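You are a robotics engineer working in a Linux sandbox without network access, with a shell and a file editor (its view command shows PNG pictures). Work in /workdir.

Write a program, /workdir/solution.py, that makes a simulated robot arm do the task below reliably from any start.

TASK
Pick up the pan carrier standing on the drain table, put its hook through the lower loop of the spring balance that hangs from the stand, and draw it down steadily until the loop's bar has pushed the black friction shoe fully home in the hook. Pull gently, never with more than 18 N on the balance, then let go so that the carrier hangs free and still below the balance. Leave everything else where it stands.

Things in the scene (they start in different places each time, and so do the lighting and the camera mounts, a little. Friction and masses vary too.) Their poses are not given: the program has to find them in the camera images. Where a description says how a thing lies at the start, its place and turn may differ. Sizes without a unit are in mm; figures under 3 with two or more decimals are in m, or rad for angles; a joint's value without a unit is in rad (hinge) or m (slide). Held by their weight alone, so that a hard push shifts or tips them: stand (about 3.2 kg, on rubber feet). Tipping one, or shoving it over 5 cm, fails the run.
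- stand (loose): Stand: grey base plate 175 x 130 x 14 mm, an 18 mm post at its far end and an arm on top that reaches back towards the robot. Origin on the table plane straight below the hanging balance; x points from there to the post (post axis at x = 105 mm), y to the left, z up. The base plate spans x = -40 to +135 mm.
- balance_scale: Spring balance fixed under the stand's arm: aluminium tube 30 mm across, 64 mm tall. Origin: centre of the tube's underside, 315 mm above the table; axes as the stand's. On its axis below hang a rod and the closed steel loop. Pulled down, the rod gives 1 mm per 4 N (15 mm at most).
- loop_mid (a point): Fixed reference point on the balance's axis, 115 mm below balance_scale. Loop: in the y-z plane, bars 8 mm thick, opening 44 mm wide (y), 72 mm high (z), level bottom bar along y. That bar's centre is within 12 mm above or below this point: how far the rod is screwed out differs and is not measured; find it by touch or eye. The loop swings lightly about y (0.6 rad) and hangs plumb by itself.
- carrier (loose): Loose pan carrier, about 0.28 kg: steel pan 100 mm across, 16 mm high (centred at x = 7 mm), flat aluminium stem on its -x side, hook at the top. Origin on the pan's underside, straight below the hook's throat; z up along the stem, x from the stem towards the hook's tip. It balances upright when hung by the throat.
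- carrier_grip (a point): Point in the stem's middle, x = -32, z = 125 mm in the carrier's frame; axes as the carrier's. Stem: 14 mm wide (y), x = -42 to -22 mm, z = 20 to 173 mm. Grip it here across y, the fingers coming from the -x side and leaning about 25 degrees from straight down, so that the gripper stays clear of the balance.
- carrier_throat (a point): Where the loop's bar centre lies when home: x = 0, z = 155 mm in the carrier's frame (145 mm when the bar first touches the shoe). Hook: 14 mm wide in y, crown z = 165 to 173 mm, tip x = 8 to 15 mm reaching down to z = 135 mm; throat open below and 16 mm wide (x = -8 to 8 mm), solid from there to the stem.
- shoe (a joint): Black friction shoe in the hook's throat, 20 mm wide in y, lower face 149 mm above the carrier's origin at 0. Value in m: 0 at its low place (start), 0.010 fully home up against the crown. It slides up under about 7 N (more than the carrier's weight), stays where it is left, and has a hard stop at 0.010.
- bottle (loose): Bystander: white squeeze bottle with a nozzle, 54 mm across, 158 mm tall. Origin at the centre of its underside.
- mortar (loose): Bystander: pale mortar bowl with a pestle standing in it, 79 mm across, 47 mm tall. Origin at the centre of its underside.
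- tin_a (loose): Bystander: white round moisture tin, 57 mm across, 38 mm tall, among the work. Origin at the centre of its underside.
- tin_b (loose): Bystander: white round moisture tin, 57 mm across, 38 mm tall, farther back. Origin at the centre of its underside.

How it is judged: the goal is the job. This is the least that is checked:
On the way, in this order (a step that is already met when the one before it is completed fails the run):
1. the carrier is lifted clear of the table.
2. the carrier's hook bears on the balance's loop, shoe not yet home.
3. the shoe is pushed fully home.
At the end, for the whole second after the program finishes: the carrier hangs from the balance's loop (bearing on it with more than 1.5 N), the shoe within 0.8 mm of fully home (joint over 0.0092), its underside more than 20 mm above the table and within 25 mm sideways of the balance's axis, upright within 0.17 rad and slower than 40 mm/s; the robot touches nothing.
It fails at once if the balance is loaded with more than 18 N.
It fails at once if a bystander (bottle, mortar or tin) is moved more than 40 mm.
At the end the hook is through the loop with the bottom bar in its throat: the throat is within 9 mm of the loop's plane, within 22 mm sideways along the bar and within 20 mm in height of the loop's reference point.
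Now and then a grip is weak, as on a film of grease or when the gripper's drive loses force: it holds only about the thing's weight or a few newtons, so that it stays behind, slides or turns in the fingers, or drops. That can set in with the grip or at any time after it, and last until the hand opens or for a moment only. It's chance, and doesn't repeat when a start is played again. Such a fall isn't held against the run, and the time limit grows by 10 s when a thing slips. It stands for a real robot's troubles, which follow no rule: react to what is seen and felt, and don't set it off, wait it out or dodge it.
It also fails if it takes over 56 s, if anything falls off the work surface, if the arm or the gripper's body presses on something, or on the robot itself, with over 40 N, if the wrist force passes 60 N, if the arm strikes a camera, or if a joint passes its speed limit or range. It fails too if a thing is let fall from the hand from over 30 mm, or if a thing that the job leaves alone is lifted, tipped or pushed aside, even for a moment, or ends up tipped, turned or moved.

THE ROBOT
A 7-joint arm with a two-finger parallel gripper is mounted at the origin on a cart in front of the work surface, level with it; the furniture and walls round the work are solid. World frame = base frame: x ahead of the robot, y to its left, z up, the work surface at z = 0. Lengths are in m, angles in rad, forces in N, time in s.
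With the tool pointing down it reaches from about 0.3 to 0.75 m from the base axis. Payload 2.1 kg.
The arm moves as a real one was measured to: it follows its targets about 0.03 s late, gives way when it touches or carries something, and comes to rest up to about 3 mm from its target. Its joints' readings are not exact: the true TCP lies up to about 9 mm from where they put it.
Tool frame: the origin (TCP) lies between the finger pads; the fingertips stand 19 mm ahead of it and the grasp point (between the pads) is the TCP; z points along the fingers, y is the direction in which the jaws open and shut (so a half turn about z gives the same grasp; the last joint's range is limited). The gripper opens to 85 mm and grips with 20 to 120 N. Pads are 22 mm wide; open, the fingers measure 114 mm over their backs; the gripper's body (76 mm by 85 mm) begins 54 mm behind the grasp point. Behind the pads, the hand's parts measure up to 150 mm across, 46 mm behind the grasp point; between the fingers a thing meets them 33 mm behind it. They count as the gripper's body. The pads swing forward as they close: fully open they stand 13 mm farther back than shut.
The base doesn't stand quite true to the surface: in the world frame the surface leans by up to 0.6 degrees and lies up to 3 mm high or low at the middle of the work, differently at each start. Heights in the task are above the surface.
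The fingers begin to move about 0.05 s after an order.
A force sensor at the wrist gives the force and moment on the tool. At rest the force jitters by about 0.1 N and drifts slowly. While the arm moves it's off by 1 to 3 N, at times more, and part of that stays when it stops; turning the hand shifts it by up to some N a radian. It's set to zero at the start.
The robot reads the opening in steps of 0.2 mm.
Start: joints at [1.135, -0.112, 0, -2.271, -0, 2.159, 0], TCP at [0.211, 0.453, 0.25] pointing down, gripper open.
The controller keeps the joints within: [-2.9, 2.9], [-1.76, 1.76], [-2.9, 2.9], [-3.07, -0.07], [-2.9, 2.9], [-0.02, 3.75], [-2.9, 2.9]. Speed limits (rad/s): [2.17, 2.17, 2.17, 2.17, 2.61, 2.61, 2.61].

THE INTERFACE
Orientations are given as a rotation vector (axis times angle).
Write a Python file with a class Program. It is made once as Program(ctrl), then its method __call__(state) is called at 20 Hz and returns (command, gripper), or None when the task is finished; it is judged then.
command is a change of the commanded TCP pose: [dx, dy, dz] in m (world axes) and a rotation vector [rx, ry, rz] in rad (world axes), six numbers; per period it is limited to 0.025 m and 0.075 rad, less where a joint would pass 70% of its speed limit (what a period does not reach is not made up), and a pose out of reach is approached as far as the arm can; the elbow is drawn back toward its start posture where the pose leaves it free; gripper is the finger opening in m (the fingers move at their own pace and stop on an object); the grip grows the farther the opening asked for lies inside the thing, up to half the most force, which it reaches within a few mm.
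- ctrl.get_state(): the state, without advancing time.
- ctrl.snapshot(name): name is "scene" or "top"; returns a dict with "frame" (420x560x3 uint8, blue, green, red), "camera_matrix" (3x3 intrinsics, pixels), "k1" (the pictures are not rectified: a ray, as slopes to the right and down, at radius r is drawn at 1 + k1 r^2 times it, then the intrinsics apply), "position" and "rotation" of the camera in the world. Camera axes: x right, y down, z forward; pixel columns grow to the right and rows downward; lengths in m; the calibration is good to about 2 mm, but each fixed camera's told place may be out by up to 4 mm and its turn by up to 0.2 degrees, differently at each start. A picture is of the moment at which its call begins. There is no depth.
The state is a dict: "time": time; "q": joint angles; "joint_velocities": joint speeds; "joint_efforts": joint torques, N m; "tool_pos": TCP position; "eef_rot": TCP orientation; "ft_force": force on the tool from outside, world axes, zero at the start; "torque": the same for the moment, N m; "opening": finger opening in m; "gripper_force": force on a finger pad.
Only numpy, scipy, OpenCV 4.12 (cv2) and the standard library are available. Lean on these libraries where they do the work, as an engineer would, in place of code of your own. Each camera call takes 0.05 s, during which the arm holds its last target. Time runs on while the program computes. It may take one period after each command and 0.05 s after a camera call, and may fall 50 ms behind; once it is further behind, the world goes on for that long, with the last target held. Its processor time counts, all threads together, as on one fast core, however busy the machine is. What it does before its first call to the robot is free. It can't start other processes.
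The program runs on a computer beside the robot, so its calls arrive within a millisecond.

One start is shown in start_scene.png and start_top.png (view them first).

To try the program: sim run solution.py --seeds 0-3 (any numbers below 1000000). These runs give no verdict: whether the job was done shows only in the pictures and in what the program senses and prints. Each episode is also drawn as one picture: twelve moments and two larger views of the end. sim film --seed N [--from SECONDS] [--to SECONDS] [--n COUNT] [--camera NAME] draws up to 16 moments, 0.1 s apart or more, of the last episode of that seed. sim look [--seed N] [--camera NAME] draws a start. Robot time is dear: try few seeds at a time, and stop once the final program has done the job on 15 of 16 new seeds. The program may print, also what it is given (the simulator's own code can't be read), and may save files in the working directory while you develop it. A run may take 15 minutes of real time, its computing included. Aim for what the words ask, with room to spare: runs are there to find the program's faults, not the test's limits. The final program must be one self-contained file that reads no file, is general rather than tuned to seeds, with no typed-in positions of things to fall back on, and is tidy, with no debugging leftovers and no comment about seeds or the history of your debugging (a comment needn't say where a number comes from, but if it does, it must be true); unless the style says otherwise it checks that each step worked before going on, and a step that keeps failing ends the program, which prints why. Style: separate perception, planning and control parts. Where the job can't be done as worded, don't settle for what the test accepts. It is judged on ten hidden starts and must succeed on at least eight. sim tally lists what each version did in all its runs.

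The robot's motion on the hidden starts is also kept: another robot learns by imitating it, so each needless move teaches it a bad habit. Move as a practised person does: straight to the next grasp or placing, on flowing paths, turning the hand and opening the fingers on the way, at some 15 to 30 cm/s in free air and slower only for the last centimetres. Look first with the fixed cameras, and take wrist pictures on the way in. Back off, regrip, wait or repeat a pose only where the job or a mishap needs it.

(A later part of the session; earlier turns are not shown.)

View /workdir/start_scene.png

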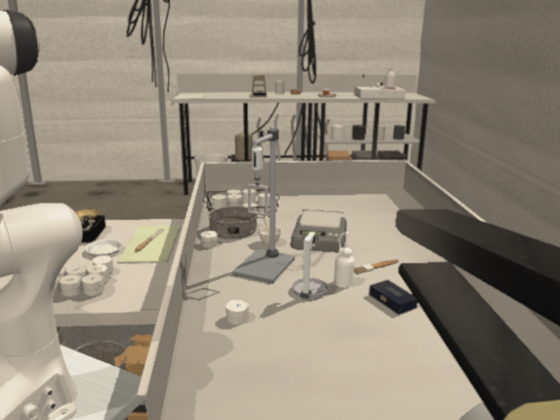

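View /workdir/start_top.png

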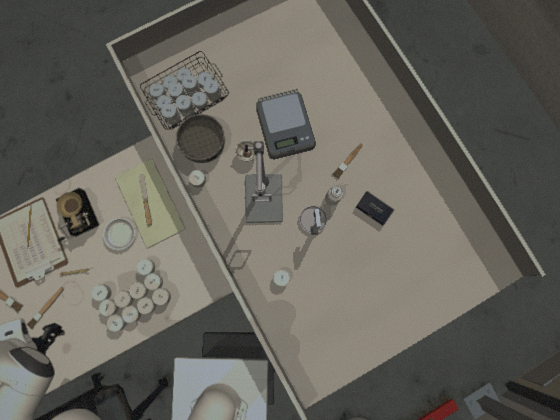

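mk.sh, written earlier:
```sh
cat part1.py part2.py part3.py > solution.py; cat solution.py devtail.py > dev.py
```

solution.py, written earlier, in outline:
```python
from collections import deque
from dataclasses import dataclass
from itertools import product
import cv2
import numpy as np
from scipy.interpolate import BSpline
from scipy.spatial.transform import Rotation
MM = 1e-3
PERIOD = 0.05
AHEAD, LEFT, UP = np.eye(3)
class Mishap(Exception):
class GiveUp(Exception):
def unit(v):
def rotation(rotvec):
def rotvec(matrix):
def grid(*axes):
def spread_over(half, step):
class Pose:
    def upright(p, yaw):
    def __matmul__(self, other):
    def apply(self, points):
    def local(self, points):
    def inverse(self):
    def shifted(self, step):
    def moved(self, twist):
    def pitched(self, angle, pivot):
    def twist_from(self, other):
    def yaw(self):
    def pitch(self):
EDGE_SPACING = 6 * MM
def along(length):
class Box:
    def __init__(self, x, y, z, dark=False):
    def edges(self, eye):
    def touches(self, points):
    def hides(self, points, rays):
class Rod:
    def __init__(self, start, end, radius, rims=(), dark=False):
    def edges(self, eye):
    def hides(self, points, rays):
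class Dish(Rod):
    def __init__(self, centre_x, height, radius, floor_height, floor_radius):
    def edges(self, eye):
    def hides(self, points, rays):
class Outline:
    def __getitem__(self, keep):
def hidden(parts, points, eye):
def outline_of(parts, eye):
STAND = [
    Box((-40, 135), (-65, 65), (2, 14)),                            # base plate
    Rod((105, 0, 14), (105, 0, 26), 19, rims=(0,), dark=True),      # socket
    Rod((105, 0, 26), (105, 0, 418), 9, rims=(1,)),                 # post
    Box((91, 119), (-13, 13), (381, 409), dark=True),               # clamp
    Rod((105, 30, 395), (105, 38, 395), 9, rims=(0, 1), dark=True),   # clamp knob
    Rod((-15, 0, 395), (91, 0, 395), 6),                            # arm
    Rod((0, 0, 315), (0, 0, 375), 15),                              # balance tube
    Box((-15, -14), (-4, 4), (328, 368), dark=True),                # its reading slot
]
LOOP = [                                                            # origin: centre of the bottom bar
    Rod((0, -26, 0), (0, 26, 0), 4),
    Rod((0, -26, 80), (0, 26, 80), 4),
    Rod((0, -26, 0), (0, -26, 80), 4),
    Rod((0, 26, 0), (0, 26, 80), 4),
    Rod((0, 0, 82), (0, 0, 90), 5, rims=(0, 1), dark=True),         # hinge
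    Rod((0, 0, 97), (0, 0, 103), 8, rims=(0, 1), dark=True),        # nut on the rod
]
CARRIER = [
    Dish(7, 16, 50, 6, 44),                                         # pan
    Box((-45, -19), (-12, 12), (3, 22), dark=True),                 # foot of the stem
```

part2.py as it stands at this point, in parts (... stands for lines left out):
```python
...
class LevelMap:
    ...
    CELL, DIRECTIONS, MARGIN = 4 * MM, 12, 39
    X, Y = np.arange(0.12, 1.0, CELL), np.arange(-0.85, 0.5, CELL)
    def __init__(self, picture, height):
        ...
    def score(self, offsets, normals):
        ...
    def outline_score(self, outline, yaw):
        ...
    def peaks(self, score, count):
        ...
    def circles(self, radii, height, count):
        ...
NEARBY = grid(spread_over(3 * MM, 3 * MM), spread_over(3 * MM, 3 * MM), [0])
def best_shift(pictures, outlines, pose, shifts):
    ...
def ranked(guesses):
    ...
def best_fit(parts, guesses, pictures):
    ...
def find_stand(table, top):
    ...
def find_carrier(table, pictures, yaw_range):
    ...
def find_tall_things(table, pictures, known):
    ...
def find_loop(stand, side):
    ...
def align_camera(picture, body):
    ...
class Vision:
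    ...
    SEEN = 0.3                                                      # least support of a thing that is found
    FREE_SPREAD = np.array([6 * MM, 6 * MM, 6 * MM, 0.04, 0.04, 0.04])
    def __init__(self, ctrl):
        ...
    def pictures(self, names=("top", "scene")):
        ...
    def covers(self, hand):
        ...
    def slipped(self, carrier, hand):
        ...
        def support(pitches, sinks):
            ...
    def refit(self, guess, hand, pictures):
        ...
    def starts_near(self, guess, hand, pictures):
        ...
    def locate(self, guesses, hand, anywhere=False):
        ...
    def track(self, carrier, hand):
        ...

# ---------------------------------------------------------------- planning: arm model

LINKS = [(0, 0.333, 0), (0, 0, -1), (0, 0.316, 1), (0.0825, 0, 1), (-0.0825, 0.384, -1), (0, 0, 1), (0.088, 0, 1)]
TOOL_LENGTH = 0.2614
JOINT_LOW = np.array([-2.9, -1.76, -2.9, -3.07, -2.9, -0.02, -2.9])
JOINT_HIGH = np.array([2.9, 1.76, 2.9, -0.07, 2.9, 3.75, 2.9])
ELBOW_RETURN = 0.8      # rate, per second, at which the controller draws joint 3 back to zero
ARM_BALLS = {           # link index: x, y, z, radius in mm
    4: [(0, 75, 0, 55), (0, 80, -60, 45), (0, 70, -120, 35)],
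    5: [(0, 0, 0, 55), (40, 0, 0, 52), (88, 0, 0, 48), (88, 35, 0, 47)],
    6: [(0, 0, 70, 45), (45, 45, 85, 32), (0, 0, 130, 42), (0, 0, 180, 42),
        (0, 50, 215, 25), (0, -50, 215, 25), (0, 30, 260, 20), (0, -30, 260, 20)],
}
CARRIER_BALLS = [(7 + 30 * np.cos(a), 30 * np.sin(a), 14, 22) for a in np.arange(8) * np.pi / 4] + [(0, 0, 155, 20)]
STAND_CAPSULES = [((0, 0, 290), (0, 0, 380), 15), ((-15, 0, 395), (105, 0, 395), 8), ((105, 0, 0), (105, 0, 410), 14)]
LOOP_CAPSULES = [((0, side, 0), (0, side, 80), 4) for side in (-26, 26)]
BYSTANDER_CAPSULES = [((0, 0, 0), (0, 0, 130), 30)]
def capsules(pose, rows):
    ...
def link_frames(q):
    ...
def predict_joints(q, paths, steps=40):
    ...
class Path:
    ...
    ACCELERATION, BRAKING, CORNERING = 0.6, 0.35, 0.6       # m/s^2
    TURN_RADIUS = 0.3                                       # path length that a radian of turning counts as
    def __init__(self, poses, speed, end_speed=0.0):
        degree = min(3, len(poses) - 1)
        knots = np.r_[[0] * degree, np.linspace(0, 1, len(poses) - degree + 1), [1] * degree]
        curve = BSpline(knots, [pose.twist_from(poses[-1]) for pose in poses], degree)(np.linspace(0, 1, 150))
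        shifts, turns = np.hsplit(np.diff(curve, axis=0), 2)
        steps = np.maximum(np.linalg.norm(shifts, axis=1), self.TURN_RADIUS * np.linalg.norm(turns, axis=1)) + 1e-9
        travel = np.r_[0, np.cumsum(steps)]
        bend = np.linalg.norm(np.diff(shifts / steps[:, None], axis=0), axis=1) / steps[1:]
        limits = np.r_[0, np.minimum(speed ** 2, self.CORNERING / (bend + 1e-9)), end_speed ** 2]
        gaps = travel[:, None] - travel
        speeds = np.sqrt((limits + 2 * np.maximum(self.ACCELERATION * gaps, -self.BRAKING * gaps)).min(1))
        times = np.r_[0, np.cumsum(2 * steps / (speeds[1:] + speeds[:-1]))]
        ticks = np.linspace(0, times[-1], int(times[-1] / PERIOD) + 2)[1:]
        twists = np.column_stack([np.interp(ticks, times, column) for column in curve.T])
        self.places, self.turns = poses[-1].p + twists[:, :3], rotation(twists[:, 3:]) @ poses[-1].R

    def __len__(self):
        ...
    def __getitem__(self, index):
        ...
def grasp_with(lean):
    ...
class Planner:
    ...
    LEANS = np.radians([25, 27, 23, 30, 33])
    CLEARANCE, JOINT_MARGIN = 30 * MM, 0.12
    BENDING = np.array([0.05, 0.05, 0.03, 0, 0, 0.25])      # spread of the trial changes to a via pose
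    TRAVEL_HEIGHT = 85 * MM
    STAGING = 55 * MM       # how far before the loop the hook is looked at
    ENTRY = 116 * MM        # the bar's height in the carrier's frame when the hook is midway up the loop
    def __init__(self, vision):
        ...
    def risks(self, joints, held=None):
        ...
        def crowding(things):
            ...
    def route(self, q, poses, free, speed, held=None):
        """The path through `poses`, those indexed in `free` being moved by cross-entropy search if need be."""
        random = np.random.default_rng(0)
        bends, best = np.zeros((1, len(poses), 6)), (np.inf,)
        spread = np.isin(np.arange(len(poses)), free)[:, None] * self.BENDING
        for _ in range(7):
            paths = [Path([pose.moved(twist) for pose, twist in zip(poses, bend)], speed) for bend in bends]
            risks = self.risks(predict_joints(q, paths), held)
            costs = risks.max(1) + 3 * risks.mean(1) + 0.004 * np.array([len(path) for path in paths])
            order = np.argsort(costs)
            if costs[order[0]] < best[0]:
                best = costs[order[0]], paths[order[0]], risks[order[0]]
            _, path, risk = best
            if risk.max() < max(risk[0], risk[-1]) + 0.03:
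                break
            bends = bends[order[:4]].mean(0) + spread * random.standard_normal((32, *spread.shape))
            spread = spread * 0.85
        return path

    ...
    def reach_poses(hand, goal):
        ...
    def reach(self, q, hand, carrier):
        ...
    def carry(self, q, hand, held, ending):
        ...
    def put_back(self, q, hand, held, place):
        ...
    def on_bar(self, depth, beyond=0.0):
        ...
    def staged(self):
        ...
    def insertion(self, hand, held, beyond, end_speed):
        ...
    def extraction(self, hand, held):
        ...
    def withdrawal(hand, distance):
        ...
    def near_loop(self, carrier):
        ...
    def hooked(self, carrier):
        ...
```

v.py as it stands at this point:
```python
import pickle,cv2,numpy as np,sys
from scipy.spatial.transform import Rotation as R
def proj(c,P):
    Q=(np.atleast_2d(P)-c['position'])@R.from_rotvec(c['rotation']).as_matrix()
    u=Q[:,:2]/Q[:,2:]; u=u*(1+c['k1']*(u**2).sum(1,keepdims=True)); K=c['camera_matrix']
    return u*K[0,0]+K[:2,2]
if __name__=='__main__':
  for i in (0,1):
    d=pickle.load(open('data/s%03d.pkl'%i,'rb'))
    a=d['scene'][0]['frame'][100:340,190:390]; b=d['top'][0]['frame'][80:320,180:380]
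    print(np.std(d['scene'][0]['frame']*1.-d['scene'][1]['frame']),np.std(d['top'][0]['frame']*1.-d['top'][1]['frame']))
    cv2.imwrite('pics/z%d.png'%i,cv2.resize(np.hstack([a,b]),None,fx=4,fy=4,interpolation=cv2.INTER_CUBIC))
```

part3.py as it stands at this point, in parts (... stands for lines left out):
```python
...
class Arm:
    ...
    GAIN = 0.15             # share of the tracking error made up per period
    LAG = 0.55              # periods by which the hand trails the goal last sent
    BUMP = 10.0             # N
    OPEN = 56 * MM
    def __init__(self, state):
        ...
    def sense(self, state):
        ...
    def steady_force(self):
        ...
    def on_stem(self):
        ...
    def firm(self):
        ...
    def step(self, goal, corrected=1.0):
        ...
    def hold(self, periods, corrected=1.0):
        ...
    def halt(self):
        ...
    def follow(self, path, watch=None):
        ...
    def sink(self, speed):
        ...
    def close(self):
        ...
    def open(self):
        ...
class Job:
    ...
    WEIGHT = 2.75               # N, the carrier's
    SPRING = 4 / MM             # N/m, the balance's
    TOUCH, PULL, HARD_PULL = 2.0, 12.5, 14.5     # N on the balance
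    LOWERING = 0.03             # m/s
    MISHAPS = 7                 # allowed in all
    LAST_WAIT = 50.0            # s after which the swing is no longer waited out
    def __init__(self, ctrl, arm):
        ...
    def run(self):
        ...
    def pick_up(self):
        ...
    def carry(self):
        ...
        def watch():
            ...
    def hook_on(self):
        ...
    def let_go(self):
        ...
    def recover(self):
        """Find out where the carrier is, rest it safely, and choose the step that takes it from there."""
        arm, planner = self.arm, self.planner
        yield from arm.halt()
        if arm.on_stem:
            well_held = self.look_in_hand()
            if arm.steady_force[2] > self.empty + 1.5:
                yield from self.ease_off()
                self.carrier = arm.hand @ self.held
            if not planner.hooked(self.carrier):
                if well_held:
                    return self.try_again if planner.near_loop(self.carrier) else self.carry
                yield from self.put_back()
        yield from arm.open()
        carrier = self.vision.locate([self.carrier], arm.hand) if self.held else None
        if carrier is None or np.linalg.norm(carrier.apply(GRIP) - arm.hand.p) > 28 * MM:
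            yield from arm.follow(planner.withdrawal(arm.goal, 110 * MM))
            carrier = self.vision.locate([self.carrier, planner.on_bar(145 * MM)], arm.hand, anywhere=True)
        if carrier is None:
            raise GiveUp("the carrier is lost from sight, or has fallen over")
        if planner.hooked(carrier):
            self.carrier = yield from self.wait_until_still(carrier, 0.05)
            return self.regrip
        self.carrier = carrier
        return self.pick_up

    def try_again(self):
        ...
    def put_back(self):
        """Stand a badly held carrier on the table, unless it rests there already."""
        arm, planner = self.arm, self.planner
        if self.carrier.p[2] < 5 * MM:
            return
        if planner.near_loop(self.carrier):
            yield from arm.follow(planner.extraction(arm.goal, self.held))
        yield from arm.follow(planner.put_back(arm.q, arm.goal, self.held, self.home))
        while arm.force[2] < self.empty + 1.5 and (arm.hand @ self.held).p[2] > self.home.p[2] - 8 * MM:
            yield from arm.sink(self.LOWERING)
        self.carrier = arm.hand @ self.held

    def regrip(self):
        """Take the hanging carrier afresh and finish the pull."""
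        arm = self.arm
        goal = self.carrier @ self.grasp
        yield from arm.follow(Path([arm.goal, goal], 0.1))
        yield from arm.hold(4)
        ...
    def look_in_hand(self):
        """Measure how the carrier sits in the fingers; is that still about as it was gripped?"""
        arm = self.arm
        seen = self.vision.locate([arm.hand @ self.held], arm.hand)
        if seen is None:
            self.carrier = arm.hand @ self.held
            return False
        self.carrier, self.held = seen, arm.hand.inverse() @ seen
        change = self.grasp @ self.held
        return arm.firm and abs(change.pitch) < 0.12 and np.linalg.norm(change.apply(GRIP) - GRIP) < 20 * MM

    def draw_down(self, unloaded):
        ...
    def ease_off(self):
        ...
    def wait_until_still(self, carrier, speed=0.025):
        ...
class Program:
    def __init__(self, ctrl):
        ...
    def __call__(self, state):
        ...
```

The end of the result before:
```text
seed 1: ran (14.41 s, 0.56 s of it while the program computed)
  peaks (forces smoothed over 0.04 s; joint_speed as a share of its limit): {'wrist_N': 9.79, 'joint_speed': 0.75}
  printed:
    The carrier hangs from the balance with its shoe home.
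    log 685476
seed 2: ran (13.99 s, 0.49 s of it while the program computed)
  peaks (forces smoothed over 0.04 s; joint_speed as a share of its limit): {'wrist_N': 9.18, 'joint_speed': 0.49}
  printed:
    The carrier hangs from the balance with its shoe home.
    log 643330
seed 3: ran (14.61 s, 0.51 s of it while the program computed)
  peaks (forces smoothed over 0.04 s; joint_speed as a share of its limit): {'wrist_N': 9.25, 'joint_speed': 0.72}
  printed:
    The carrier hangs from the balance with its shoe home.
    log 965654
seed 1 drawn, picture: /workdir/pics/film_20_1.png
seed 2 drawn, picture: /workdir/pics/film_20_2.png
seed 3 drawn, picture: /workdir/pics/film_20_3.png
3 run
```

```bash
cd /workdir; cat > an.py <<'E'
from solution import *
import pickle,sys,glob,os
np.set_printoptions(suppress=True,linewidth=220,precision=2)
def un(x):
    if isinstance(x,(list,tuple)):
        if len(x)==3 and isinstance(x[0],str) and x[0]=='pose': return Pose(x[1],x[2])
        return [un(y) for y in x]
    if isinstance(x,dict): return {k:un(y) for k,y in x.items()}
    return x
def load(f):
    d=pickle.load(open(f,'rb')); 
    for k in ('calls','v','log'): d[k]=un(d[k])
    return d
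H=lambda st:Pose(st['tool_pos'],rotation(st['eef_rot']))
def vis(d):
    v=Vision.__new__(Vision); v.stand,v.loop,v.carrier,v.cameras=d['v']; return v
def summary(f):
    d=load(f); log=d['log']; v=vis(d); L=v.loop
    sp=np.array([np.abs(l[1]['joint_velocities'])/np.array([2.17]*4+[2.61]*3) for l in log]); i,j=np.unravel_index(sp.argmax(),sp.shape)
    q=np.array([l[1]['q'] for l in log])
    o='%s T%.1f spd %.2f j%d@%.1f q4 %.2f'%(os.path.basename(f)[:6],log[-1][1]['time'],sp.max(),j+1,log[i][1]['time'],q[:,3].min())
    c=[l for l in log if l[0].startswith('carry.follow')]
    w=[min(l[1]['ft_force'][2] for l in c[k-3:k+1])-c[k][3] for k in range(10,len(c))]
    if w: o+=' wt %.1f'%max(w)
    for name,n,a,k,r in d['calls']:
        if name=='locate' and r is not None:
            pics=[Picture(s[2],v.cameras[s[0]]) for s in d['shots'][n:n+2]]; b=Body(CARRIER,r,None,v.covers(a[1]))
            o+=' | d%s p%.3f s%.2f,%.2f'%((r.R.T@(r.apply(THROAT)-a[0][0].apply(THROAT))*1e3).round(1),r.pitch,b.support(pics[:1]),b.support(pics[1:]))
    p=[l for l in log if l[0].endswith('draw_down')]
    if p:
        ld=np.array([l[1]['ft_force'][2]-l[3]+2.75 for l in p]); dep=np.array([(H(l[1])@l[4]).local(L.p)[2] for l in p])*1e3
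        k=np.argmax(ld>2); m=(dep>dep[k]+4)&(dep<dep[k]+9)
        o+=' | touch %.1f plateau %.1f end %.1f max %.1f'%(dep[k]-ld[k]/4,np.median(ld[m]) if m.any() else 0,dep[-1]-dep[k],max(l[1]['ft_force'][2]-l[3]+2.75 for l in log if l[0].endswith(('draw_down','ease_off'))))
    tr=[(d['shots'][n][1]['time'],r.p) for name,n,a,k,r in d['calls'] if name=='track']
    if len(tr)>1: o+=' | v %s'%np.array([np.linalg.norm((b[1]-a[1])[:2])/(b[0]-a[0])*1e3 for a,b in zip(tr,tr[1:])]).round().astype(int)
    print(o)
if __name__=='__main__':
    for f in sorted(glob.glob('logs/*.pk'),key=os.path.getmtime)[-int(sys.argv[1]):]: summary(f)
E
python3 an.py 3
cat > tr.py <<'E'
from an import *
d=load('logs/%s.pk'%sys.argv[1]); t0,t1=map(float,sys.argv[2:4]); pv=None
for tag,st,g,e,h in d['log'][::int(sys.argv[4]) if len(sys.argv)>4 else 1]:
    if t0<=st['time']<=t1: print('%.2f'%st['time'],tag,(st['tool_pos']*1e3).round(1),(g.twist_from(H(st))*1e3).round().astype(int),st['ft_force'].round(1),'%.1f %.0f'%(st['opening']*1e3,st['gripper_force']),st['joint_velocities'].round(1))
E
python3 tr.py 685476 0 9 2 | sed 's/  */ /g'
```

View /workdir/pics/film_20_2.png

```text
685476 T13.0 spd 0.74 j5@4.9 q4 -2.81 wt -2.1 | d[ 3.2 -0.8 -0.8] p0.001 s0.53,0.33 | d[ 3.1  1.  -2. ] p0.014 s0.35,0.37 | touch 147.3 plateau 7.5 end 13.6 max 12.6 | v [17  7  3]
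965654 T13.2 spd 0.72 j5@3.8 q4 -2.79 wt -2.0 | d[ 1.  -0.7 -0.2] p0.027 s0.50,0.51 | d[-1.3  2.1 -2.1] p-0.015 s0.43,0.43 | touch 143.3 plateau 7.8 end 13.3 max 12.6 | v [23  7 20]
643330 T12.6 spd 0.49 j5@3.6 q4 -2.78 wt -2.0 | d[1.9 2.9 1.1] p0.017 s0.50,0.45 | d[-1.7  0.4 -1.1] p-0.018 s0.37,0.40 | touch 145.2 plateau 7.6 end 13.5 max 12.6 | v [6 7 5]
0.00 pick_up.follow [210.7 452.4 249.7] [ 2 -3 0 1 -2 -7] [0. 0. 0.] 85.4 0 [-0. -0. 0. 0. 0. 0. 0.]
0.53 pick_up.follow [212.1 450.8 249.8] [ 4 -7 1 2 -6 -12] [-1.4 1.8 0.2] 79.8 0 [-0.1 -0.1 -0. -0.1 -0. 0. 0.1]
0.63 pick_up.follow [217.5 443.3 250.5] [ 3 -7 1 3 -7 -12] [-0. 0.5 -0.6] 66.2 0 [-0.1 -0.2 -0.1 -0.2 -0.1 0.1 0. ]
0.73 pick_up.follow [223.1 433.9 251.9] [ 7 -12 0 3 -11 -26] [-1. 1.6 -1. ] 56.2 0 [-0.1 -0.3 -0.1 -0.3 -0.1 0.1 0.2]
0.83 pick_up.follow [231.9 419.2 252.9] [ 10 -18 1 5 -13 -35] [-1.6 1.6 -0.1] 56.0 0 [-0.2 -0.4 -0.1 -0.4 -0.2 0.1 0.2]
0.93 pick_up.follow [246.2 396.7 254.5] [ 10 -20 1 5 -15 -40] [-1.1 1.1 -0.6] 56.0 0 [-0.3 -0.5 -0.2 -0.5 -0.2 0.1 0.2]
1.03 pick_up.follow [261.9 369.8 256.9] [ 10 -19 1 4 -15 -42] [-0.3 -0.4 1. ] 56.0 0 [-0.4 -0.6 -0.2 -0.5 -0.2 0.1 0.2]
1.13 pick_up.follow [275.7 343.4 259. ] [ 10 -18 0 3 -14 -44] [-0.9 0.2 -0.1] 56.0 0 [-0.4 -0.5 -0.1 -0.5 -0.3 0.1 0.2]
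1.23 pick_up.follow [288.8 318.4 260.1] [ 11 -20 1 4 -14 -45] [-0.8 0.8 -0.1] 56.0 0 [-0.4 -0.4 -0.1 -0.4 -0.3 0.1 0.2]
1.33 pick_up.follow [302.9 292.6 261.2] [ 10 -20 1 5 -14 -46] [0.3 0.4 0.4] 56.0 0 [-0.5 -0.4 -0.2 -0.4 -0.3 0.1 0.1]
1.43 pick_up.follow [316.7 265.7 262.9] [ 9 -20 1 4 -14 -46] [ 1.4 1.2 -1. ] 56.0 0 [-0.5 -0.4 -0.2 -0.3 -0.3 0.1 0.1]
1.53 pick_up.follow [329. 238.7 264.6] [ 9 -21 1 4 -14 -47] [-0.7 0.8 0.3] 56.0 0 [-0.5 -0.4 -0.1 -0.3 -0.2 0.1 0.1]
1.63 pick_up.follow [340.6 211.8 265.8] [ 9 -21 1 4 -14 -48] [-1.1 1.1 -0.6] 56.0 0 [-0.6 -0.3 -0.2 -0.3 -0.2 0.1 0.1]
1.73 pick_up.follow [352. 184.3 266.7] [ 8 -21 1 5 -14 -48] [-0.6 0.8 -0.5] 56.0 0 [-0.6 -0.3 -0.2 -0.2 -0.2 0.1 0.1]
1.83 pick_up.follow [362.5 156.4 267.6] [ 7 -22 1 5 -14 -49] [-0.3 0.7 1.2] 56.0 0 [-0.6 -0.3 -0.2 -0.2 -0.2 0.1 0.1]
1.93 pick_up.follow [371.8 128.1 268.5] [ 7 -22 0 5 -14 -49] [ 0.5 0.9 -0.3] 56.0 0 [-0.6 -0.2 -0.2 -0.2 -0.2 0.2 0. ]
2.03 pick_up.follow [379.8 99.5 269. ] [ 6 -22 0 5 -15 -50] [-0.5 0.9 -0.1] 56.0 0 [-0.6 -0.2 -0.2 -0.2 -0.2 0.2 0. ]
2.13 pick_up.follow [386.6 70.5 269.3] [ 4 -23 0 5 -15 -50] [-1.4 1.6 -0.3] 56.0 0 [-0.6 -0.1 -0.2 -0.1 -0.2 0.2 0. ]
2.23 pick_up.follow [392. 41.2 269.3] [ 3 -23 0 5 -15 -50] [ 1. 0.8 -0.6] 56.0 0 [-0.6 -0.1 -0.2 -0.1 -0.2 0.2 -0. ]
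2.33 pick_up.follow [395.8 11.7 269.3] [ 2 -23 0 5 -14 -49] [-0.4 0.4 0.3] 56.0 0 [-0.6 -0.1 -0.2 -0.1 -0.2 0.2 -0. ]
2.43 pick_up.follow [398.3 -17.9 269. ] [ 1 -23 0 5 -14 -48] [-1.1 -0.4 -0.1] 56.0 0 [-0.6 -0. -0.2 -0.1 -0.2 0.3 -0. ]
2.53 pick_up.follow [399.6 -47.5 268.8] [ 1 -23 0 5 -13 -46] [-0.8 1.3 -0.1] 56.0 0 [-0.6 0. -0.2 -0.1 -0.1 0.3 -0. ]
2.63 pick_up.follow [399.4 -77.1 268.9] [ 1 -24 -1 5 -12 -47] [-0.6 0.8 0.6] 56.0 0 [-0.6 0.1 -0.3 -0. -0.1 0.3 -0.1]
2.73 pick_up.follow [ 398.6 -106.8 267.6] [ 1 -24 -2 4 -12 -47] [-1. 0.1 0.8] 56.0 0 [-0.6 0.2 -0.3 0. -0.1 0.4 -0.1]
2.83 pick_up.follow [ 397.6 -136.3 264.9] [ 0 -24 -1 4 -12 -46] [-0.7 0.6 0.1] 56.0 0 [-0.5 0.3 -0.3 0.1 -0. 0.4 -0.1]
2.93 pick_up.follow [ 396.6 -166.1 262.5] [ -1 -23 -3 5 -12 -45] [-1.2 0.7 0.8] 56.0 0 [-0.5 0.3 -0.3 0.1 0. 0.4 -0.1]
3.03 pick_up.follow [ 394.7 -196. 258.6] [ 0 -21 -6 7 -12 -41] [-0.4 0.2 0.3] 56.0 0 [-0.4 0.4 -0.3 0.1 0. 0.5 -0.1]
3.13 pick_up.follow [ 393. -223.5 251.4] [ 2 -17 -8 7 -11 -33] [-1.9 -0.1 0.9] 56.0 0 [-0.3 0.6 -0.3 0.1 0.2 0.6 -0.2]
3.23 pick_up.follow [ 393.8 -245.2 240.9] [ 3 -13 -10 5 -8 -25] [-1. 0.1 -0.6] 56.0 0 [-0.1 0.7 -0.3 0.1 0.3 0.6 -0.2]
3.33 pick_up.follow [ 397.4 -261.5 227.6] [ 5 -11 -13 4 -7 -19] [-1.6 0.5 -0.2] 56.0 0 [ 0. 0.8 -0.2 0.1 0.4 0.7 -0.3]
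3.43 pick_up.follow [ 402.3 -275.4 210.4] [ 7 -8 -16 3 -6 -11] [-1. -0. 1.3] 56.0 0 [ 0.3 0.9 -0.4 0.2 0.7 0.8 -0.5]
3.53 pick_up.follow [ 409.6 -285.5 189.2] [ 7 -5 -13 2 -5 -6] [-2.8 -0.3 -0.7] 56.0 0 [ 0.7 1. -0.6 0.2 1.1 0.8 -0.7]
3.63 pick_up.follow [ 418.2 -291. 169.9] [ 4 -4 -9 3 -5 -3] [-0.4 0.1 -1.9] 56.0 0 [ 1.1 0.8 -0.8 0.2 1.6 0.5 -1.1]
3.73 pick_up.follow [ 424.8 -293.8 157.3] [ 3 -4 -9 3 -3 -2] [-0.3 0.4 -1.7] 56.0 0 [ 1.2 0.5 -0.8 0.2 1.9 0.2 -1.4]
3.83 pick_up.follow [ 428.8 -294.5 151.7] [ 3 -5 -13 -2 1 -4] [-0.7 0.8 -0.6] 56.0 0 [ 0.7 0.3 -0.4 0.2 1.8 -0. -1.4]
3.93 pick_up.follow [ 430.3 -296.9 147.9] [ 4 -4 -15 -5 5 -5] [-1.1 0.9 -0.2] 56.0 0 [ 0.2 0.4 0. 0.2 1.8 0. -1.4]
4.03 pick_up.follow [ 431.3 -299.9 141.9] [ 4 -2 -12 -1 4 -3] [-2. 0.1 -0.3] 56.0 0 [-0.3 0.4 0.5 0.3 1.6 -0. -1.2]
4.13 pick_up.hold [ 435.2 -299.4 135.3] [ 0 -2 -6 2 0 -3] [-0.2 0.8 -0.3] 56.0 0 [-0.6 0.3 0.8 0.2 0.8 -0. -0.6]
4.23 pick_up.close [ 436.3 -300.3 131.4] [-1 -1 -3 1 -2 -1] [-0.2 0.4 -1.2] 56.0 0 [-0.4 0. 0.4 0. 0.1 0. -0.1]
4.33 pick_up.close [ 434.9 -302.6 131.7] [ 1 1 -3 0 0 0] [-1.4 0. -0.1] 42.7 0 [-0.4 -0. 0.3 -0. 0. 0. -0.1]
4.43 pick_up.close [ 435. -302.7 131.8] [ 1 1 -3 -2 2 -1] [-1.3 -0.1 0.1] 27.7 0 [-0.3 0. 0.3 0. 0. 0. 0. ]
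4.53 pick_up.close [ 436.1 -301.8 131.7] [ 0 0 -3 0 3 -3] [-1. -0. 4.3] 14.9 58 [-0.3 -0. 0.3 0. 0. 0.2 0. ]
4.63 carry.follow [ 436.7 -301.8 131.6] [-1 0 0 1 4 -4] [-0.7 0.7 1.1] 14.9 59 [-0.2 -0. 0.2 -0. -0.2 0. 0.2]
4.73 carry.follow [ 436.5 -302.4 132.4] [-1 1 8 1 -1 -1] [-0.9 0. -3.7] 14.9 59 [-0.1 -0.1 -0.1 -0.1 -1. -0. 0.9]
4.83 carry.follow [ 436. -302.4 139.3] [ 0 1 16 3 -5 1] [-0.9 0.3 -4.4] 14.9 59 [ 0.3 -0.5 -0.6 -0.2 -1.9 -0.1 1.5]
4.93 carry.follow [ 436.9 -301.6 153.9] [-1 1 20 0 4 2] [-0.9 0.1 -2.5] 14.9 59 [-0. -0.6 -0.3 -0.1 -1.9 -0.3 1.4]
5.08 carry.follow [ 435.4 -300. 165.6] [ 2 3 24 -5 2 6] [-2.1 -0.3 -4.9] 14.9 59 [-0.3 -0.2 0.1 0. -1.6 -0.2 1.2]
5.18 carry.follow [ 438.9 -296.1 179.3] [ 2 6 21 2 -1 17] [-0.4 0. -4. ] 14.9 59 [-0.7 -0.6 0.6 0. -1.3 -0.5 1. ]
5.28 carry.follow [ 441.6 -288.5 198.8] [ 4 10 9 -1 4 28] [-1.5 -0.8 -1.3] 14.9 59 [-0.3 -0.5 0.4 0. -0.3 -0.5 -0. ]
5.38 carry.follow [ 445.3 -276.6 208.6] [ 9 16 3 -4 1 44] [-2.7 -1.8 -1.8] 14.9 59 [ 0. -0.1 0.3 -0. -0. -0.2 -0.2]
5.48 carry.follow [ 455.1 -256.9 209. ] [ 9 19 4 3 -6 52] [-1.5 -1.2 -2.8] 14.9 59 [ 0.3 0. 0.3 -0. 0.2 -0. -0.3]
5.58 carry.follow [ 467.6 -231.2 208.6] [ 7 15 4 3 -5 52] [-0.2 1. -3.6] 14.9 59 [ 0.4 -0. 0.1 -0. 0.4 0. -0.5]
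5.68 carry.follow [ 477.9 -208.7 209.7] [ 7 16 3 3 -1 53] [-0.5 0.5 -3.4] 14.9 59 [ 0.4 -0. 0.1 0. 0.4 -0.1 -0.6]
5.78 carry.follow [ 485.9 -188.3 210.7] [ 9 18 2 2 -1 54] [-1.4 -0.4 -3.4] 14.9 59 [ 0.4 0. 0.1 0.1 0.4 -0.1 -0.6]
5.88 carry.follow [ 495.5 -165.4 212.4] [10 17 0 0 0 53] [-1.5 -0.4 -2.9] 14.9 59 [ 0.4 0.1 0.1 0.1 0.5 -0.1 -0.6]
5.98 carry.follow [ 506.5 -141.9 213. ] [ 8 14 0 -2 0 47] [-2.2 -0.4 -2.7] 14.9 59 [ 0.4 0.2 0.1 0.2 0.5 -0.1 -0.6]
6.08 carry.follow [ 516.4 -122.3 211.8] [ 6 12 1 -1 -1 41] [ 0.3 0.1 -2.7] 14.9 59 [ 0.3 0.2 0.1 0.2 0.4 -0.1 -0.5]
6.18 carry.follow [ 524.1 -107. 211.3] [ 5 11 1 0 -1 35] [-0.5 0.2 -3. ] 14.9 59 [ 0.2 0.1 0.1 0.2 0.4 -0.1 -0.5]
6.28 carry.follow [530. -94.2 212.1] [ 4 9 0 -1 0 28] [-0.6 0. -3. ] 14.9 59 [ 0.1 0.1 0.1 0.1 0.3 -0.1 -0.4]
6.38 carry.follow [534.5 -83.7 212.7] [ 3 6 0 -2 0 20] [-1. 0.4 -2.7] 14.9 59 [ 0.1 0.1 0.1 0.1 0.2 -0.1 -0.3]
6.48 carry.follow [537.9 -76.7 212.2] [ 1 3 0 -2 0 11] [-0.2 0.1 -3.3] 14.9 59 [ 0. 0.1 0.1 0.1 0.1 -0. -0.2]
6.58 carry.follow [539.9 -73. 211.8] [ 0 2 0 -2 0 9] [-0.5 0.3 -2.8] 14.9 59 [-0. 0. 0.1 0. 0.1 -0. -0.1]
6.68 carry.hold [540.5 -71.4 212.1] [ 0 0 0 -1 0 2] [-0.7 0.2 -2.7] 14.9 59 [-0.1 0. 0.1 0. 0. -0. -0. ]
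6.78 hook_on.follow [540.4 -71.7 212.3] [ 0 1 0 -2 0 5] [-0.8 0. -2.8] 14.9 59 [-0.1 -0. 0.1 -0. 0. -0. -0. ]
7.09 hook_on.follow [540.4 -71.6 212.4] [ 3 1 0 -2 0 17] [-1. 0. -2.8] 14.9 59 [-0. 0. 0.1 0. 0.1 -0. -0.2]
7.19 hook_on.follow [542.8 -70.7 212.8] [ 7 1 0 -1 0 20] [-2. 0.2 -3.1] 14.9 59 [-0. 0.1 0. 0.2 0.2 -0.1 -0.5]
7.29 hook_on.follow [550. -70.2 213.5] [10 2 0 -1 0 10] [-1.7 -1.2 -2.9] 14.9 59 [-0. 0.3 0.1 0.4 0.3 -0.1 -0.4]
7.39 hook_on.follow [561.9 -68.4 213.6] [ 9 3 -1 -1 0 1] [-1.3 -1.2 -2.7] 14.9 59 [-0. 0.4 0.1 0.4 0.2 -0.1 -0. ]
7.49 hook_on.follow [574.9 -64.6 212.7] [ 7 2 0 1 0 -1] [-0.2 -0.1 -2.2] 14.9 59 [-0.1 0.4 0.2 0.4 0.1 -0. 0. ]
7.59 hook_on.follow [585.1 -61.6 211.5] [ 4 0 -1 1 0 -1] [-0.1 0.4 -3. ] 14.9 59 [-0.1 0.2 0.1 0.3 0.1 -0. 0. ]
7.69 hook_on.follow [591.1 -61. 209.9] [ 0 0 -3 0 -1 2] [ 0.1 -0.3 -2.3] 14.9 59 [-0.1 0.1 0.1 0.1 0.1 0. -0. ]
7.79 hook_on.sink [591.9 -60.9 206.3] [-1 0 -2 -2 -5 1] [-0.7 -0.2 -2.5] 14.9 59 [-0.1 0.1 0.1 -0. 0.1 0. -0.1]
7.89 hook_on.sink [591.3 -61. 203.4] [ 0 0 -2 -3 -5 0] [-0.6 -0.2 -2.9] 14.9 59 [-0.1 0. 0.1 -0. 0.1 0.1 -0.1]
7.99 hook_on.draw_down [591.3 -61. 201.2] [ 0 0 -3 -2 -2 0] [-0.5 -0.2 -1.8] 14.9 59 [-0.1 0. 0.1 -0. 0.1 0.1 -0.1]
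8.09 hook_on.draw_down [591.1 -60.5 197.8] [ 0 0 -3 -1 -2 0] [-0.8 0.2 -2.5] 14.9 59 [-0.1 0.1 0.1 -0. 0.1 0.1 -0.1]
8.19 hook_on.draw_down [591.3 -60.6 194.6] [ 0 0 -2 -1 -1 0] [-0.5 0.4 -2.8] 14.9 59 [-0.1 0.1 0.1 -0. 0.1 0.1 -0.1]
8.29 hook_on.draw_down [591.3 -60.9 191.7] [ 0 0 -3 -1 -1 0] [-1. -0. -2.3] 14.9 59 [-0.1 0.1 0.1 -0. 0.1 0.1 -0.1]
8.39 hook_on.draw_down [591.2 -60.8 188.8] [ 0 0 -3 -1 0 0] [-0.7 -0.2 -2.4] 14.9 59 [-0.1 0.1 0.1 -0. 0.1 0.1 -0.1]
8.49 hook_on.draw_down [591.2 -60.7 185.9] [ 0 0 -1 0 0 0] [-0.5 0.1 -3. ] 14.9 59 [-0.1 0.1 0.1 -0. 0.1 0.1 -0.1]
8.59 hook_on.draw_down [591.4 -60.7 184. ] [ 0 0 -1 0 0 0] [-0.7 0.1 -2.9] 14.9 59 [-0.1 0. 0.1 -0. 0. 0. -0. ]
8.69 hook_on.draw_down [591.4 -60.7 183. ] [ 0 0 -2 0 0 0] [-0.7 -0.1 -2.6] 14.9 59 [-0.1 0. 0.1 -0. 0. 0. -0. ]
8.79 hook_on.draw_down [591.2 -60.8 181.6] [ 0 0 -2 -1 0 0] [-0.8 0.2 -1.6] 14.9 59 [-0.1 0. 0.1 -0. 0. 0. -0. ]
8.89 hook_on.draw_down [591.8 -60.7 181.1] [-1 0 -3 0 3 0] [-0.7 -0. -0.1] 14.9 59 [-0.1 0. 0.1 0. 0. 0. -0. ]
8.99 hook_on.draw_down [592.1 -60.6 180.5] [-1 0 -4 0 4 0] [-0.8 0.2 1.3] 14.9 59 [-0.1 0. 0.1 -0. 0. 0. -0. ]
```

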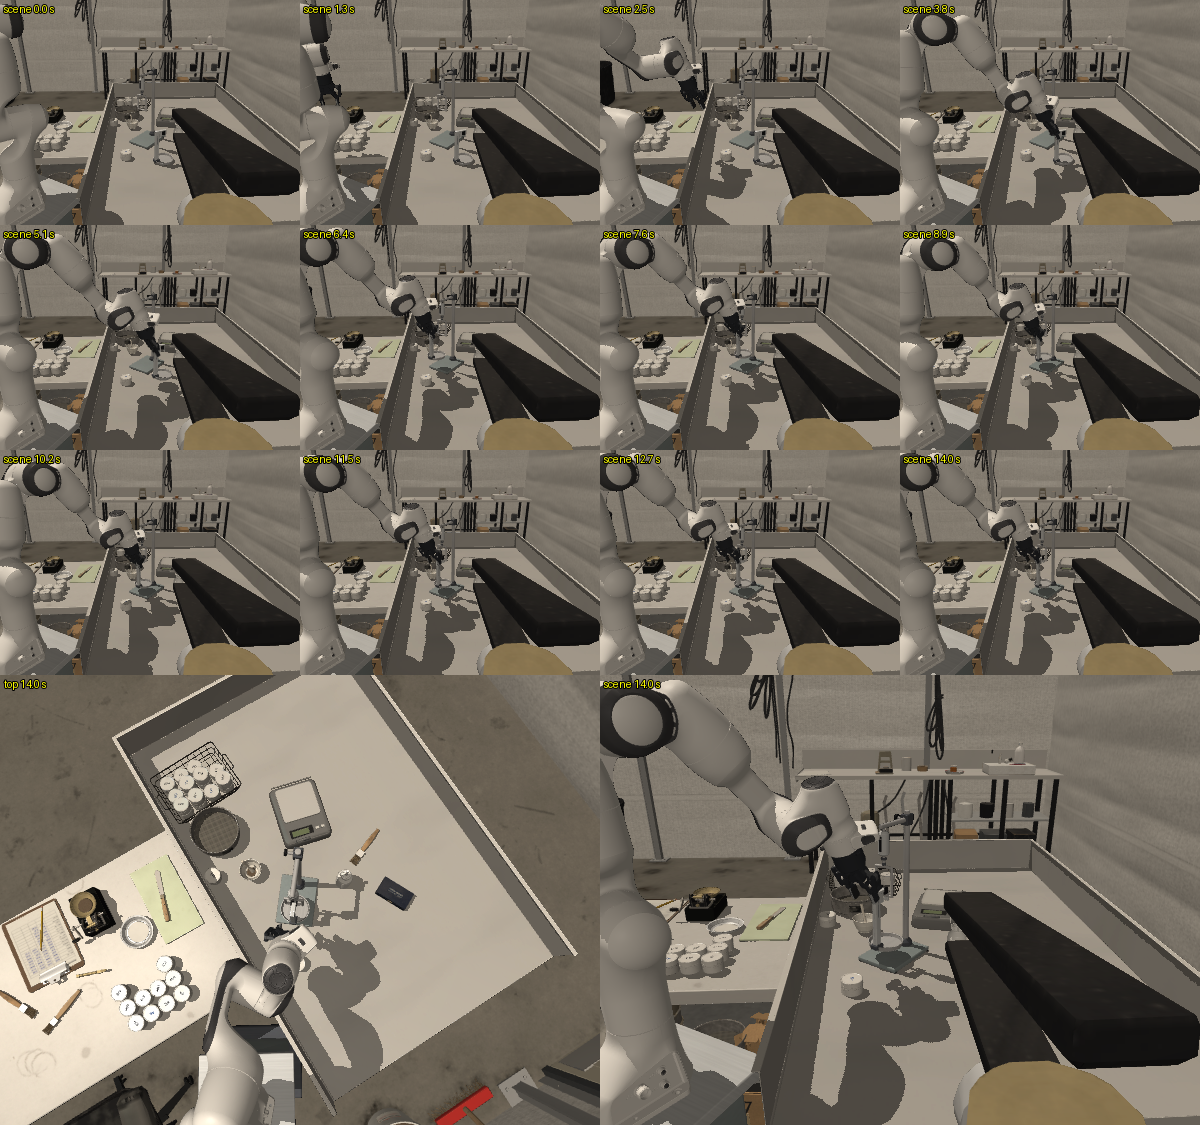

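```bash
cd /workdir; cat > t8.py <<'E'
from an import *
for n in ('685476','965654','643330'):
  d=load('logs/%s.pk'%n)
  for tag in ('pick_up.follow','carry.follow'):
    c=[l for l in d['log'] if l[0]==tag]; p=Path.__new__(Path); p.places=np.array([l[2].p for l in c]); p.turns=np.array([l[2].R for l in c])
    J=predict_joints(c[0][1]['q'],[p])[0]; pk=np.linspace(0,len(c)-1,40).round().astype(int); i0=d['log'].index(c[0]) if 0 else [k for k,l in enumerate(d['log']) if l is c[0]][0]
    A=np.array([d['log'][i0+k+2][1]['q'] for k in pk])
    print(n,tag,'maxerr',np.abs(J-A).max(0),'pred speed',(np.abs(np.diff(J,axis=0)).max(0)/(len(c)*.05/40)), 'open %.1f'%(c[-1][1]['opening']*1e3))
    if n=='685476':
        for k in range(0 if tag[0]=='c' else 27,40,2): print('  ',J[k],A[k])
E
python3 t8.py
```

```text
685476 pick_up.follow maxerr [0.11 0.07 0.08 0.04 0.32 0.03 0.24] pred speed [1.67 1.02 1.17 0.58 3.64 0.89 2.81] open 56.0
   [-0.03 -0.58 -0.51 -2.78 -0.48  2.63  0.19] [-0.09 -0.56 -0.47 -2.78 -0.42  2.65  0.15]
   [-0.07 -0.49 -0.56 -2.76 -0.46  2.72  0.16] [-0.12 -0.47 -0.51 -2.76 -0.39  2.74  0.12]
   [-0.06 -0.34 -0.62 -2.73 -0.39  2.86  0.12] [-0.11 -0.31 -0.56 -2.73 -0.31  2.88  0.06]
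   [ 0.05 -0.16 -0.72 -2.7  -0.22  3.01  0.  ] [ 0.03 -0.13 -0.68 -2.69 -0.09  3.02 -0.09]
   [ 0.31 -0.03 -0.9  -2.67  0.22  3.09 -0.33] [ 0.25 -0.03 -0.82 -2.66  0.28  3.07 -0.37]
   [ 0.33  0.09 -0.81 -2.59  0.87  3.06 -0.83] [ 0.3   0.02 -0.84 -2.63  0.55  3.07 -0.58]
   [ 0.26  0.12 -0.74 -2.56  0.89  3.06 -0.85] [ 0.22  0.09 -0.71 -2.58  0.78  3.07 -0.76]
685476 carry.follow maxerr [0.07 0.03 0.08 0.01 0.13 0.03 0.11] pred speed [0.83 0.71 0.58 0.25 3.07 0.54 2.41] open 14.9
   [ 0.08  0.09 -0.57 -2.58  0.78  3.07 -0.77] [ 0.06  0.09 -0.56 -2.58  0.77  3.07 -0.76]
   [ 0.08  0.07 -0.59 -2.59  0.69  3.07 -0.69] [ 0.06  0.07 -0.57 -2.59  0.67  3.07 -0.67]
   [ 0.1   0.02 -0.64 -2.62  0.47  3.06 -0.52] [ 0.08  0.03 -0.63 -2.61  0.48  3.06 -0.52]
   [ 0.06 -0.05 -0.65 -2.63  0.17  3.03 -0.28] [ 0.08 -0.04 -0.66 -2.63  0.27  3.03 -0.37]
   [-0.02 -0.1  -0.6  -2.63  0.03  2.98 -0.17] [ 0.05 -0.07 -0.65 -2.63  0.12  3.01 -0.25]
   [-0.06 -0.14 -0.56 -2.62 -0.02  2.94 -0.14] [-0.01 -0.12 -0.59 -2.63 -0.    2.96 -0.16]
   [-0.08 -0.16 -0.52 -2.62 -0.03  2.91 -0.15] [-0.05 -0.17 -0.55 -2.63 -0.03  2.91 -0.15]
   [-0.08 -0.18 -0.49 -2.63 -0.02  2.89 -0.17] [-0.04 -0.19 -0.52 -2.63 -0.03  2.89 -0.18]
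   [-0.05 -0.19 -0.47 -2.63  0.01  2.88 -0.22] [-0.02 -0.19 -0.5  -2.63 -0.01  2.89 -0.21]
   [-0.02 -0.2  -0.45 -2.63  0.04  2.88 -0.27] [ 0.02 -0.19 -0.48 -2.63  0.03  2.89 -0.26]
   [ 0.01 -0.19 -0.44 -2.63  0.09  2.88 -0.33] [ 0.06 -0.19 -0.47 -2.63  0.07  2.88 -0.32]
   [ 0.05 -0.19 -0.43 -2.62  0.13  2.87 -0.39] [ 0.1  -0.19 -0.47 -2.62  0.12  2.87 -0.39]
   [ 0.09 -0.18 -0.41 -2.61  0.18  2.86 -0.45] [ 0.14 -0.19 -0.46 -2.61  0.16  2.86 -0.45]
   [ 0.12 -0.17 -0.4  -2.6   0.23  2.85 -0.51] [ 0.18 -0.17 -0.45 -2.6   0.21  2.85 -0.51]
   [ 0.15 -0.15 -0.39 -2.58  0.27  2.84 -0.57] [ 0.21 -0.15 -0.44 -2.58  0.25  2.84 -0.56]
   [ 0.16 -0.14 -0.37 -2.56  0.31  2.83 -0.61] [ 0.23 -0.14 -0.43 -2.56  0.29  2.83 -0.61]
   [ 0.17 -0.13 -0.35 -2.55  0.33  2.82 -0.65] [ 0.24 -0.13 -0.42 -2.55  0.32  2.82 -0.64]
   [ 0.18 -0.12 -0.34 -2.54  0.36  2.82 -0.68] [ 0.24 -0.12 -0.4  -2.54  0.34  2.82 -0.67]
   [ 0.17 -0.11 -0.32 -2.53  0.37  2.81 -0.7 ] [ 0.24 -0.11 -0.39 -2.53  0.36  2.81 -0.69]
   [ 0.17 -0.11 -0.31 -2.53  0.38  2.81 -0.71] [ 0.24 -0.11 -0.38 -2.53  0.36  2.81 -0.69]
965654 pick_up.follow maxerr [0.15 0.04 0.15 0.02 0.11 0.04 0.08] pred speed [0.91 1.22 1.01 0.68 2.75 0.54 1.96] open 56.0
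965654 carry.follow maxerr [0.06 0.03 0.06 0.01 0.04 0.01 0.03] pred speed [0.41 0.89 0.53 1.01 1.15 0.54 0.87] open 13.3
643330 pick_up.follow maxerr [0.12 0.03 0.13 0.01 0.09 0.03 0.06] pred speed [0.64 0.97 0.72 0.53 1.9  0.72 1.43] open 56.0
643330 carry.follow maxerr [0.02 0.03 0.02 0.   0.02 0.03 0.01] pred speed [0.27 0.55 0.37 0.16 0.76 0.57 0.61] open 13.3
```

```bash
cd /workdir; python3 - <<'E'
s=open('part2.py').read()
s=s.replace('''        ticks = np.linspace(0, times[-1], int(times[-1] / PERIOD) + 2)[1:]
        twists = np.column_stack([np.interp(ticks, times, column) for column in curve.T])
        self.places, self.turns = poses[-1].p + twists[:, :3], rotation(twists[:, 3:]) @ poses[-1].R
''','''        self.end = poses[-1]
        self.sample(times, curve)

    def sample(self, times, twists):
        ticks = np.linspace(0, times[-1], int(times[-1] / PERIOD) + 2)
        self.twists = np.column_stack([np.interp(ticks, times, column) for column in twists.T])
        self.places, self.turns = self.end.p + self.twists[1:, :3], rotation(self.twists[1:, 3:]) @ self.end.R

    def spare_joints(self, q):
        """Slow down smoothly where a joint would race, as the wrist does when hand and forearm are in line."""
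        rates = np.abs(np.diff(np.vstack([q, predict_joints(q, [self], len(self))[0]]), axis=0)) / PERIOD
        stretch = np.maximum((rates / JOINT_PACE).max(1), 1)
        stretch = gaussian_filter1d(maximum_filter1d(stretch, 3), 1.0, mode="nearest")
        self.sample(np.r_[0, np.cumsum(stretch)] * PERIOD, self.twists)
        return self
''')
s=s.replace("        return path\n","        return path.spare_joints(q)\n")
s=s.replace("ELBOW_RETURN = 0.8 ","JOINT_PACE = 0.55 * np.array([2.17, 2.17, 2.17, 2.17, 2.61, 2.61, 2.61])\nELBOW_RETURN = 0.8 ")
open('part2.py','w').write(s)
s=open('part1.py').read()
s=s.replace("from scipy.spatial","from scipy.ndimage import gaussian_filter1d, maximum_filter1d\nfrom scipy.spatial")
open('part1.py','w').write(s)
s=open('part3.py').read()
s=s.replace('''        seen = self.vision.locate([arm.hand @ self.held], arm.hand)
        if seen is None:
            self.carrier = arm.hand @ self.held
            return False
        self.carrier, self.held = seen, arm.hand.inverse() @ seen
''','''        self.carrier = arm.hand @ self.held
        seen = self.vision.locate([self.carrier], arm.hand)
        if seen is None:
            return False
        # The pads fix its turn, except for nodding.
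        nodded = self.carrier.pitched(seen.pitch - self.carrier.pitch, THROAT)
        self.carrier = nodded.shifted(seen.apply(THROAT) - nodded.apply(THROAT))
        self.held = arm.hand.inverse() @ self.carrier
''')
open('part3.py','w').write(s)
E
sh mk.sh; sim run dev.py --seeds 6-9 | grep -v drawn; sim run dev.py --seeds 11-14 | grep -v drawn; python3 an.py 8
```

```text
seed 6: ran (14.92 s, 0.67 s of it while the program computed)
  peaks (forces smoothed over 0.04 s; joint_speed as a share of its limit): {'wrist_N': 9.0, 'joint_speed': 0.54}
  printed:
    The carrier hangs from the balance with its shoe home.
    log 957657
seed 7: ran (15.52 s, 0.57 s of it while the program computed)
  peaks (forces smoothed over 0.04 s; joint_speed as a share of its limit): {'wrist_N': 9.51, 'joint_speed': 0.45}
  printed:
    The carrier hangs from the balance with its shoe home.
    log 946183
seed 8: ran (14.7 s, 0.65 s of it while the program computed)
  peaks (forces smoothed over 0.04 s; joint_speed as a share of its limit): {'wrist_N': 9.38, 'joint_speed': 0.5}
  printed:
    The carrier hangs from the balance with its shoe home.
    log 427608
seed 9: ran (14.57 s, 0.62 s of it while the program computed)
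  peaks (forces smoothed over 0.04 s; joint_speed as a share of its limit): {'wrist_N': 9.15, 'joint_speed': 0.77}
  printed:
    The carrier hangs from the balance with its shoe home.
    log 660148
4 run
seed 11: ran (14.39 s, 0.54 s of it while the program computed)
  peaks (forces smoothed over 0.04 s; joint_speed as a share of its limit): {'wrist_N': 9.54, 'joint_speed': 0.48}
  printed:
    The carrier hangs from the balance with its shoe home.
    log 639876
seed 12: ran (15.77 s, 0.53 s of it while the program computed)
  peaks (forces smoothed over 0.04 s; joint_speed as a share of its limit): {'wrist_N': 9.31, 'joint_speed': 0.53}
  printed:
    The carrier hangs from the balance with its shoe home.
    log 585249
seed 13: ran (14.47 s, 0.57 s of it while the program computed)
  peaks (forces smoothed over 0.04 s; joint_speed as a share of its limit): {'wrist_N': 9.09, 'joint_speed': 0.38}
  printed:
    The carrier hangs from the balance with its shoe home.
    log 257477
seed 14: stopped at 15.56 s: the program stopped with an error, or used up its computing time (15.56 s, 0.66 s of it while the program computed)
  peaks (forces smoothed over 0.04 s; joint_speed as a share of its limit): {'wrist_N': 10.04, 'joint_speed': 0.47}
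  printed:
    Traceback (most recent call last):
      File "/workdir/dev.py", line 1139, in __call__
        s.spy.st=st; r=_Base.__call__(s,st)
                       ~~~~~~~~~~~~~~^^^^^^
      File "/workdir/dev.py", line 1109, in __call__
        return next(self.commands, None)
      File "/workdir/dev.py", line 909, in run
        step = yield from step()
               ^^^^^^^^^^^^^^^^^
      File "/workdir/dev.py", line 997, in recover
        carrier = self.vision.locate([self.carrier, planner.on_bar(145 * MM)], arm.hand, anywhere=True)
      File "/workdir/dev.py", line 1127, in g
        n=len(self.ctrl.shots); r=f(self,*a,**k); _calls.append((name,n,a,k,r)); _calls_v[:]=[self]; return r
                                  ~^^^^^^^^^^^^^
      File "/workdir/dev.py", line 563, in locate
        best = max((self.refit(start, hand, pictures) for start in starts), key=lambda body: body.support(pictures))
      File "/workdir/dev.py", line 563, in <genexpr>
        best = max((self.refit(start, hand, pictures) for start in starts), key=lambda body: body.support(pictures))
                    ~~~~~~~~~~^^^^^^^^^^^^^^^^^^^^^^^
      File "/workdir/dev.py", line 546, in refit
        fit([body], pictures, (3, 2.5, 2, 1.5, 1.5))
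        ~~~^^^^^^^^^^^^^^^^^^^^^^^^^^^^^^^^^^^^^^^^^
      File "/workdir/dev.py", line 366, in fit
        points, slopes, miss, weight = picture.match(outlines[i][j], body.pose, reach)
                                       ~~~~~~~~~~~~~^^^^^^^^^^^^^^^^^^^^^^^^^^^^^^^^^^
      File "/workdir/dev.py", line 324, in match
        strength = self.edge_strength(pixels[:, None] + offsets[:, None] * normals[:, None], normals, polarity)
      File "/workdir/dev.py", line 299, in edge_strength
        gx, gy = (cv2.remap(g, where, None, cv2.INTER_CUBIC) for g in self.gradients)
        ^^^^^^
      File "/workdir/dev.py", line 299, in <genexpr>
        gx, gy = (cv2.remap(g, where, None, cv2.INTER_CUBIC) for g in self.gradients)
                  ~~~~~~~~~^^^^^^^^^^^^^^^^^^^^^^^^^^^^^^^^^
    cv2.error: OpenCV(4.12.0) /io/opencv/modules/imgproc/src/imgwarp.cpp:1703: error: (-215:Assertion failed) !_map1.empty() in function 'remap'
    
    13.7 s: the carrier doesn't hang from the loop
4 run
643330 T12.6 spd 0.49 j5@3.6 q4 -2.78 wt -2.0 | d[1.9 2.9 1.1] p0.017 s0.50,0.45 | d[-1.7  0.4 -1.1] p-0.018 s0.37,0.40 | touch 145.2 plateau 7.6 end 13.5 max 12.6 | v [6 7 5]
957657 T13.5 spd 0.54 j7@6.3 q4 -2.89 wt -1.8 | d[3.  0.8 0. ] p0.007 s0.46,0.45 | d[-8.5 -1.8  1. ] p-0.038 s0.35,0.41 | touch 145.6 plateau 7.8 end 13.1 max 12.7 | v [ 9 11  5]
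946183 T14.1 spd 0.45 j5@3.7 q4 -2.97 wt -1.9 | d[-2.6  1.2  0.4] p0.011 s0.45,0.50 | d[ 4.   1.4 -0.4] p0.043 s0.46,0.39 | touch 146.6 plateau 8.0 end 13.5 max 12.8 | v [ 9  3 13]
427608 T13.3 spd 0.50 j7@6.2 q4 -2.88 wt -1.8 | d[ 3.9  2.2 -1.9] p0.096 s0.42,0.42 | d[-11.3  -4.5  -1. ] p-0.064 s0.37,0.36 | touch 142.3 plateau 7.5 end 13.2 max 12.6 | v [ 6 11  4]
660148 T13.2 spd 0.77 j1@11.9 q4 -2.81 wt -2.5 | d[-0.5  1.5  9.2] p-0.010 s0.43,0.40 | d[ 0.5 -0.1 -3.5] p0.009 s0.37,0.43 | touch 143.6 plateau 7.5 end 12.7 max 12.6 | v [ 1 15  9]
257477 T13.1 spd 0.38 j2@3.5 q4 -2.76 wt -2.3 | d[1.  2.2 1.2] p0.004 s0.37,0.42 | d[-0.1  1.6 -3.9] p0.000 s0.33,0.32 | touch 147.1 plateau 7.9 end 13.5 max 12.7 | v [2 1 1]
585249 T14.4 spd 0.53 j5@6.0 q4 -2.81 wt -1.7 | d[0.5 1.8 1.4] p0.003 s0.54,0.42 | d[-1.7  1.1  0.6] p-0.000 s0.44,0.39 | touch 146.8 plateau 7.8 end 13.4 max 12.7 | v [13 11 18]
639876 T13.0 spd 0.48 j7@6.0 q4 -2.67 wt -1.9 | d[1.4 1.2 1.4] p0.027 s0.57,0.40 | d[-1.8 -0.6 -0.8] p0.007 s0.42,0.38 | touch 146.4 plateau 7.9 end 13.7 max 12.8 | v [15  6  8]
```

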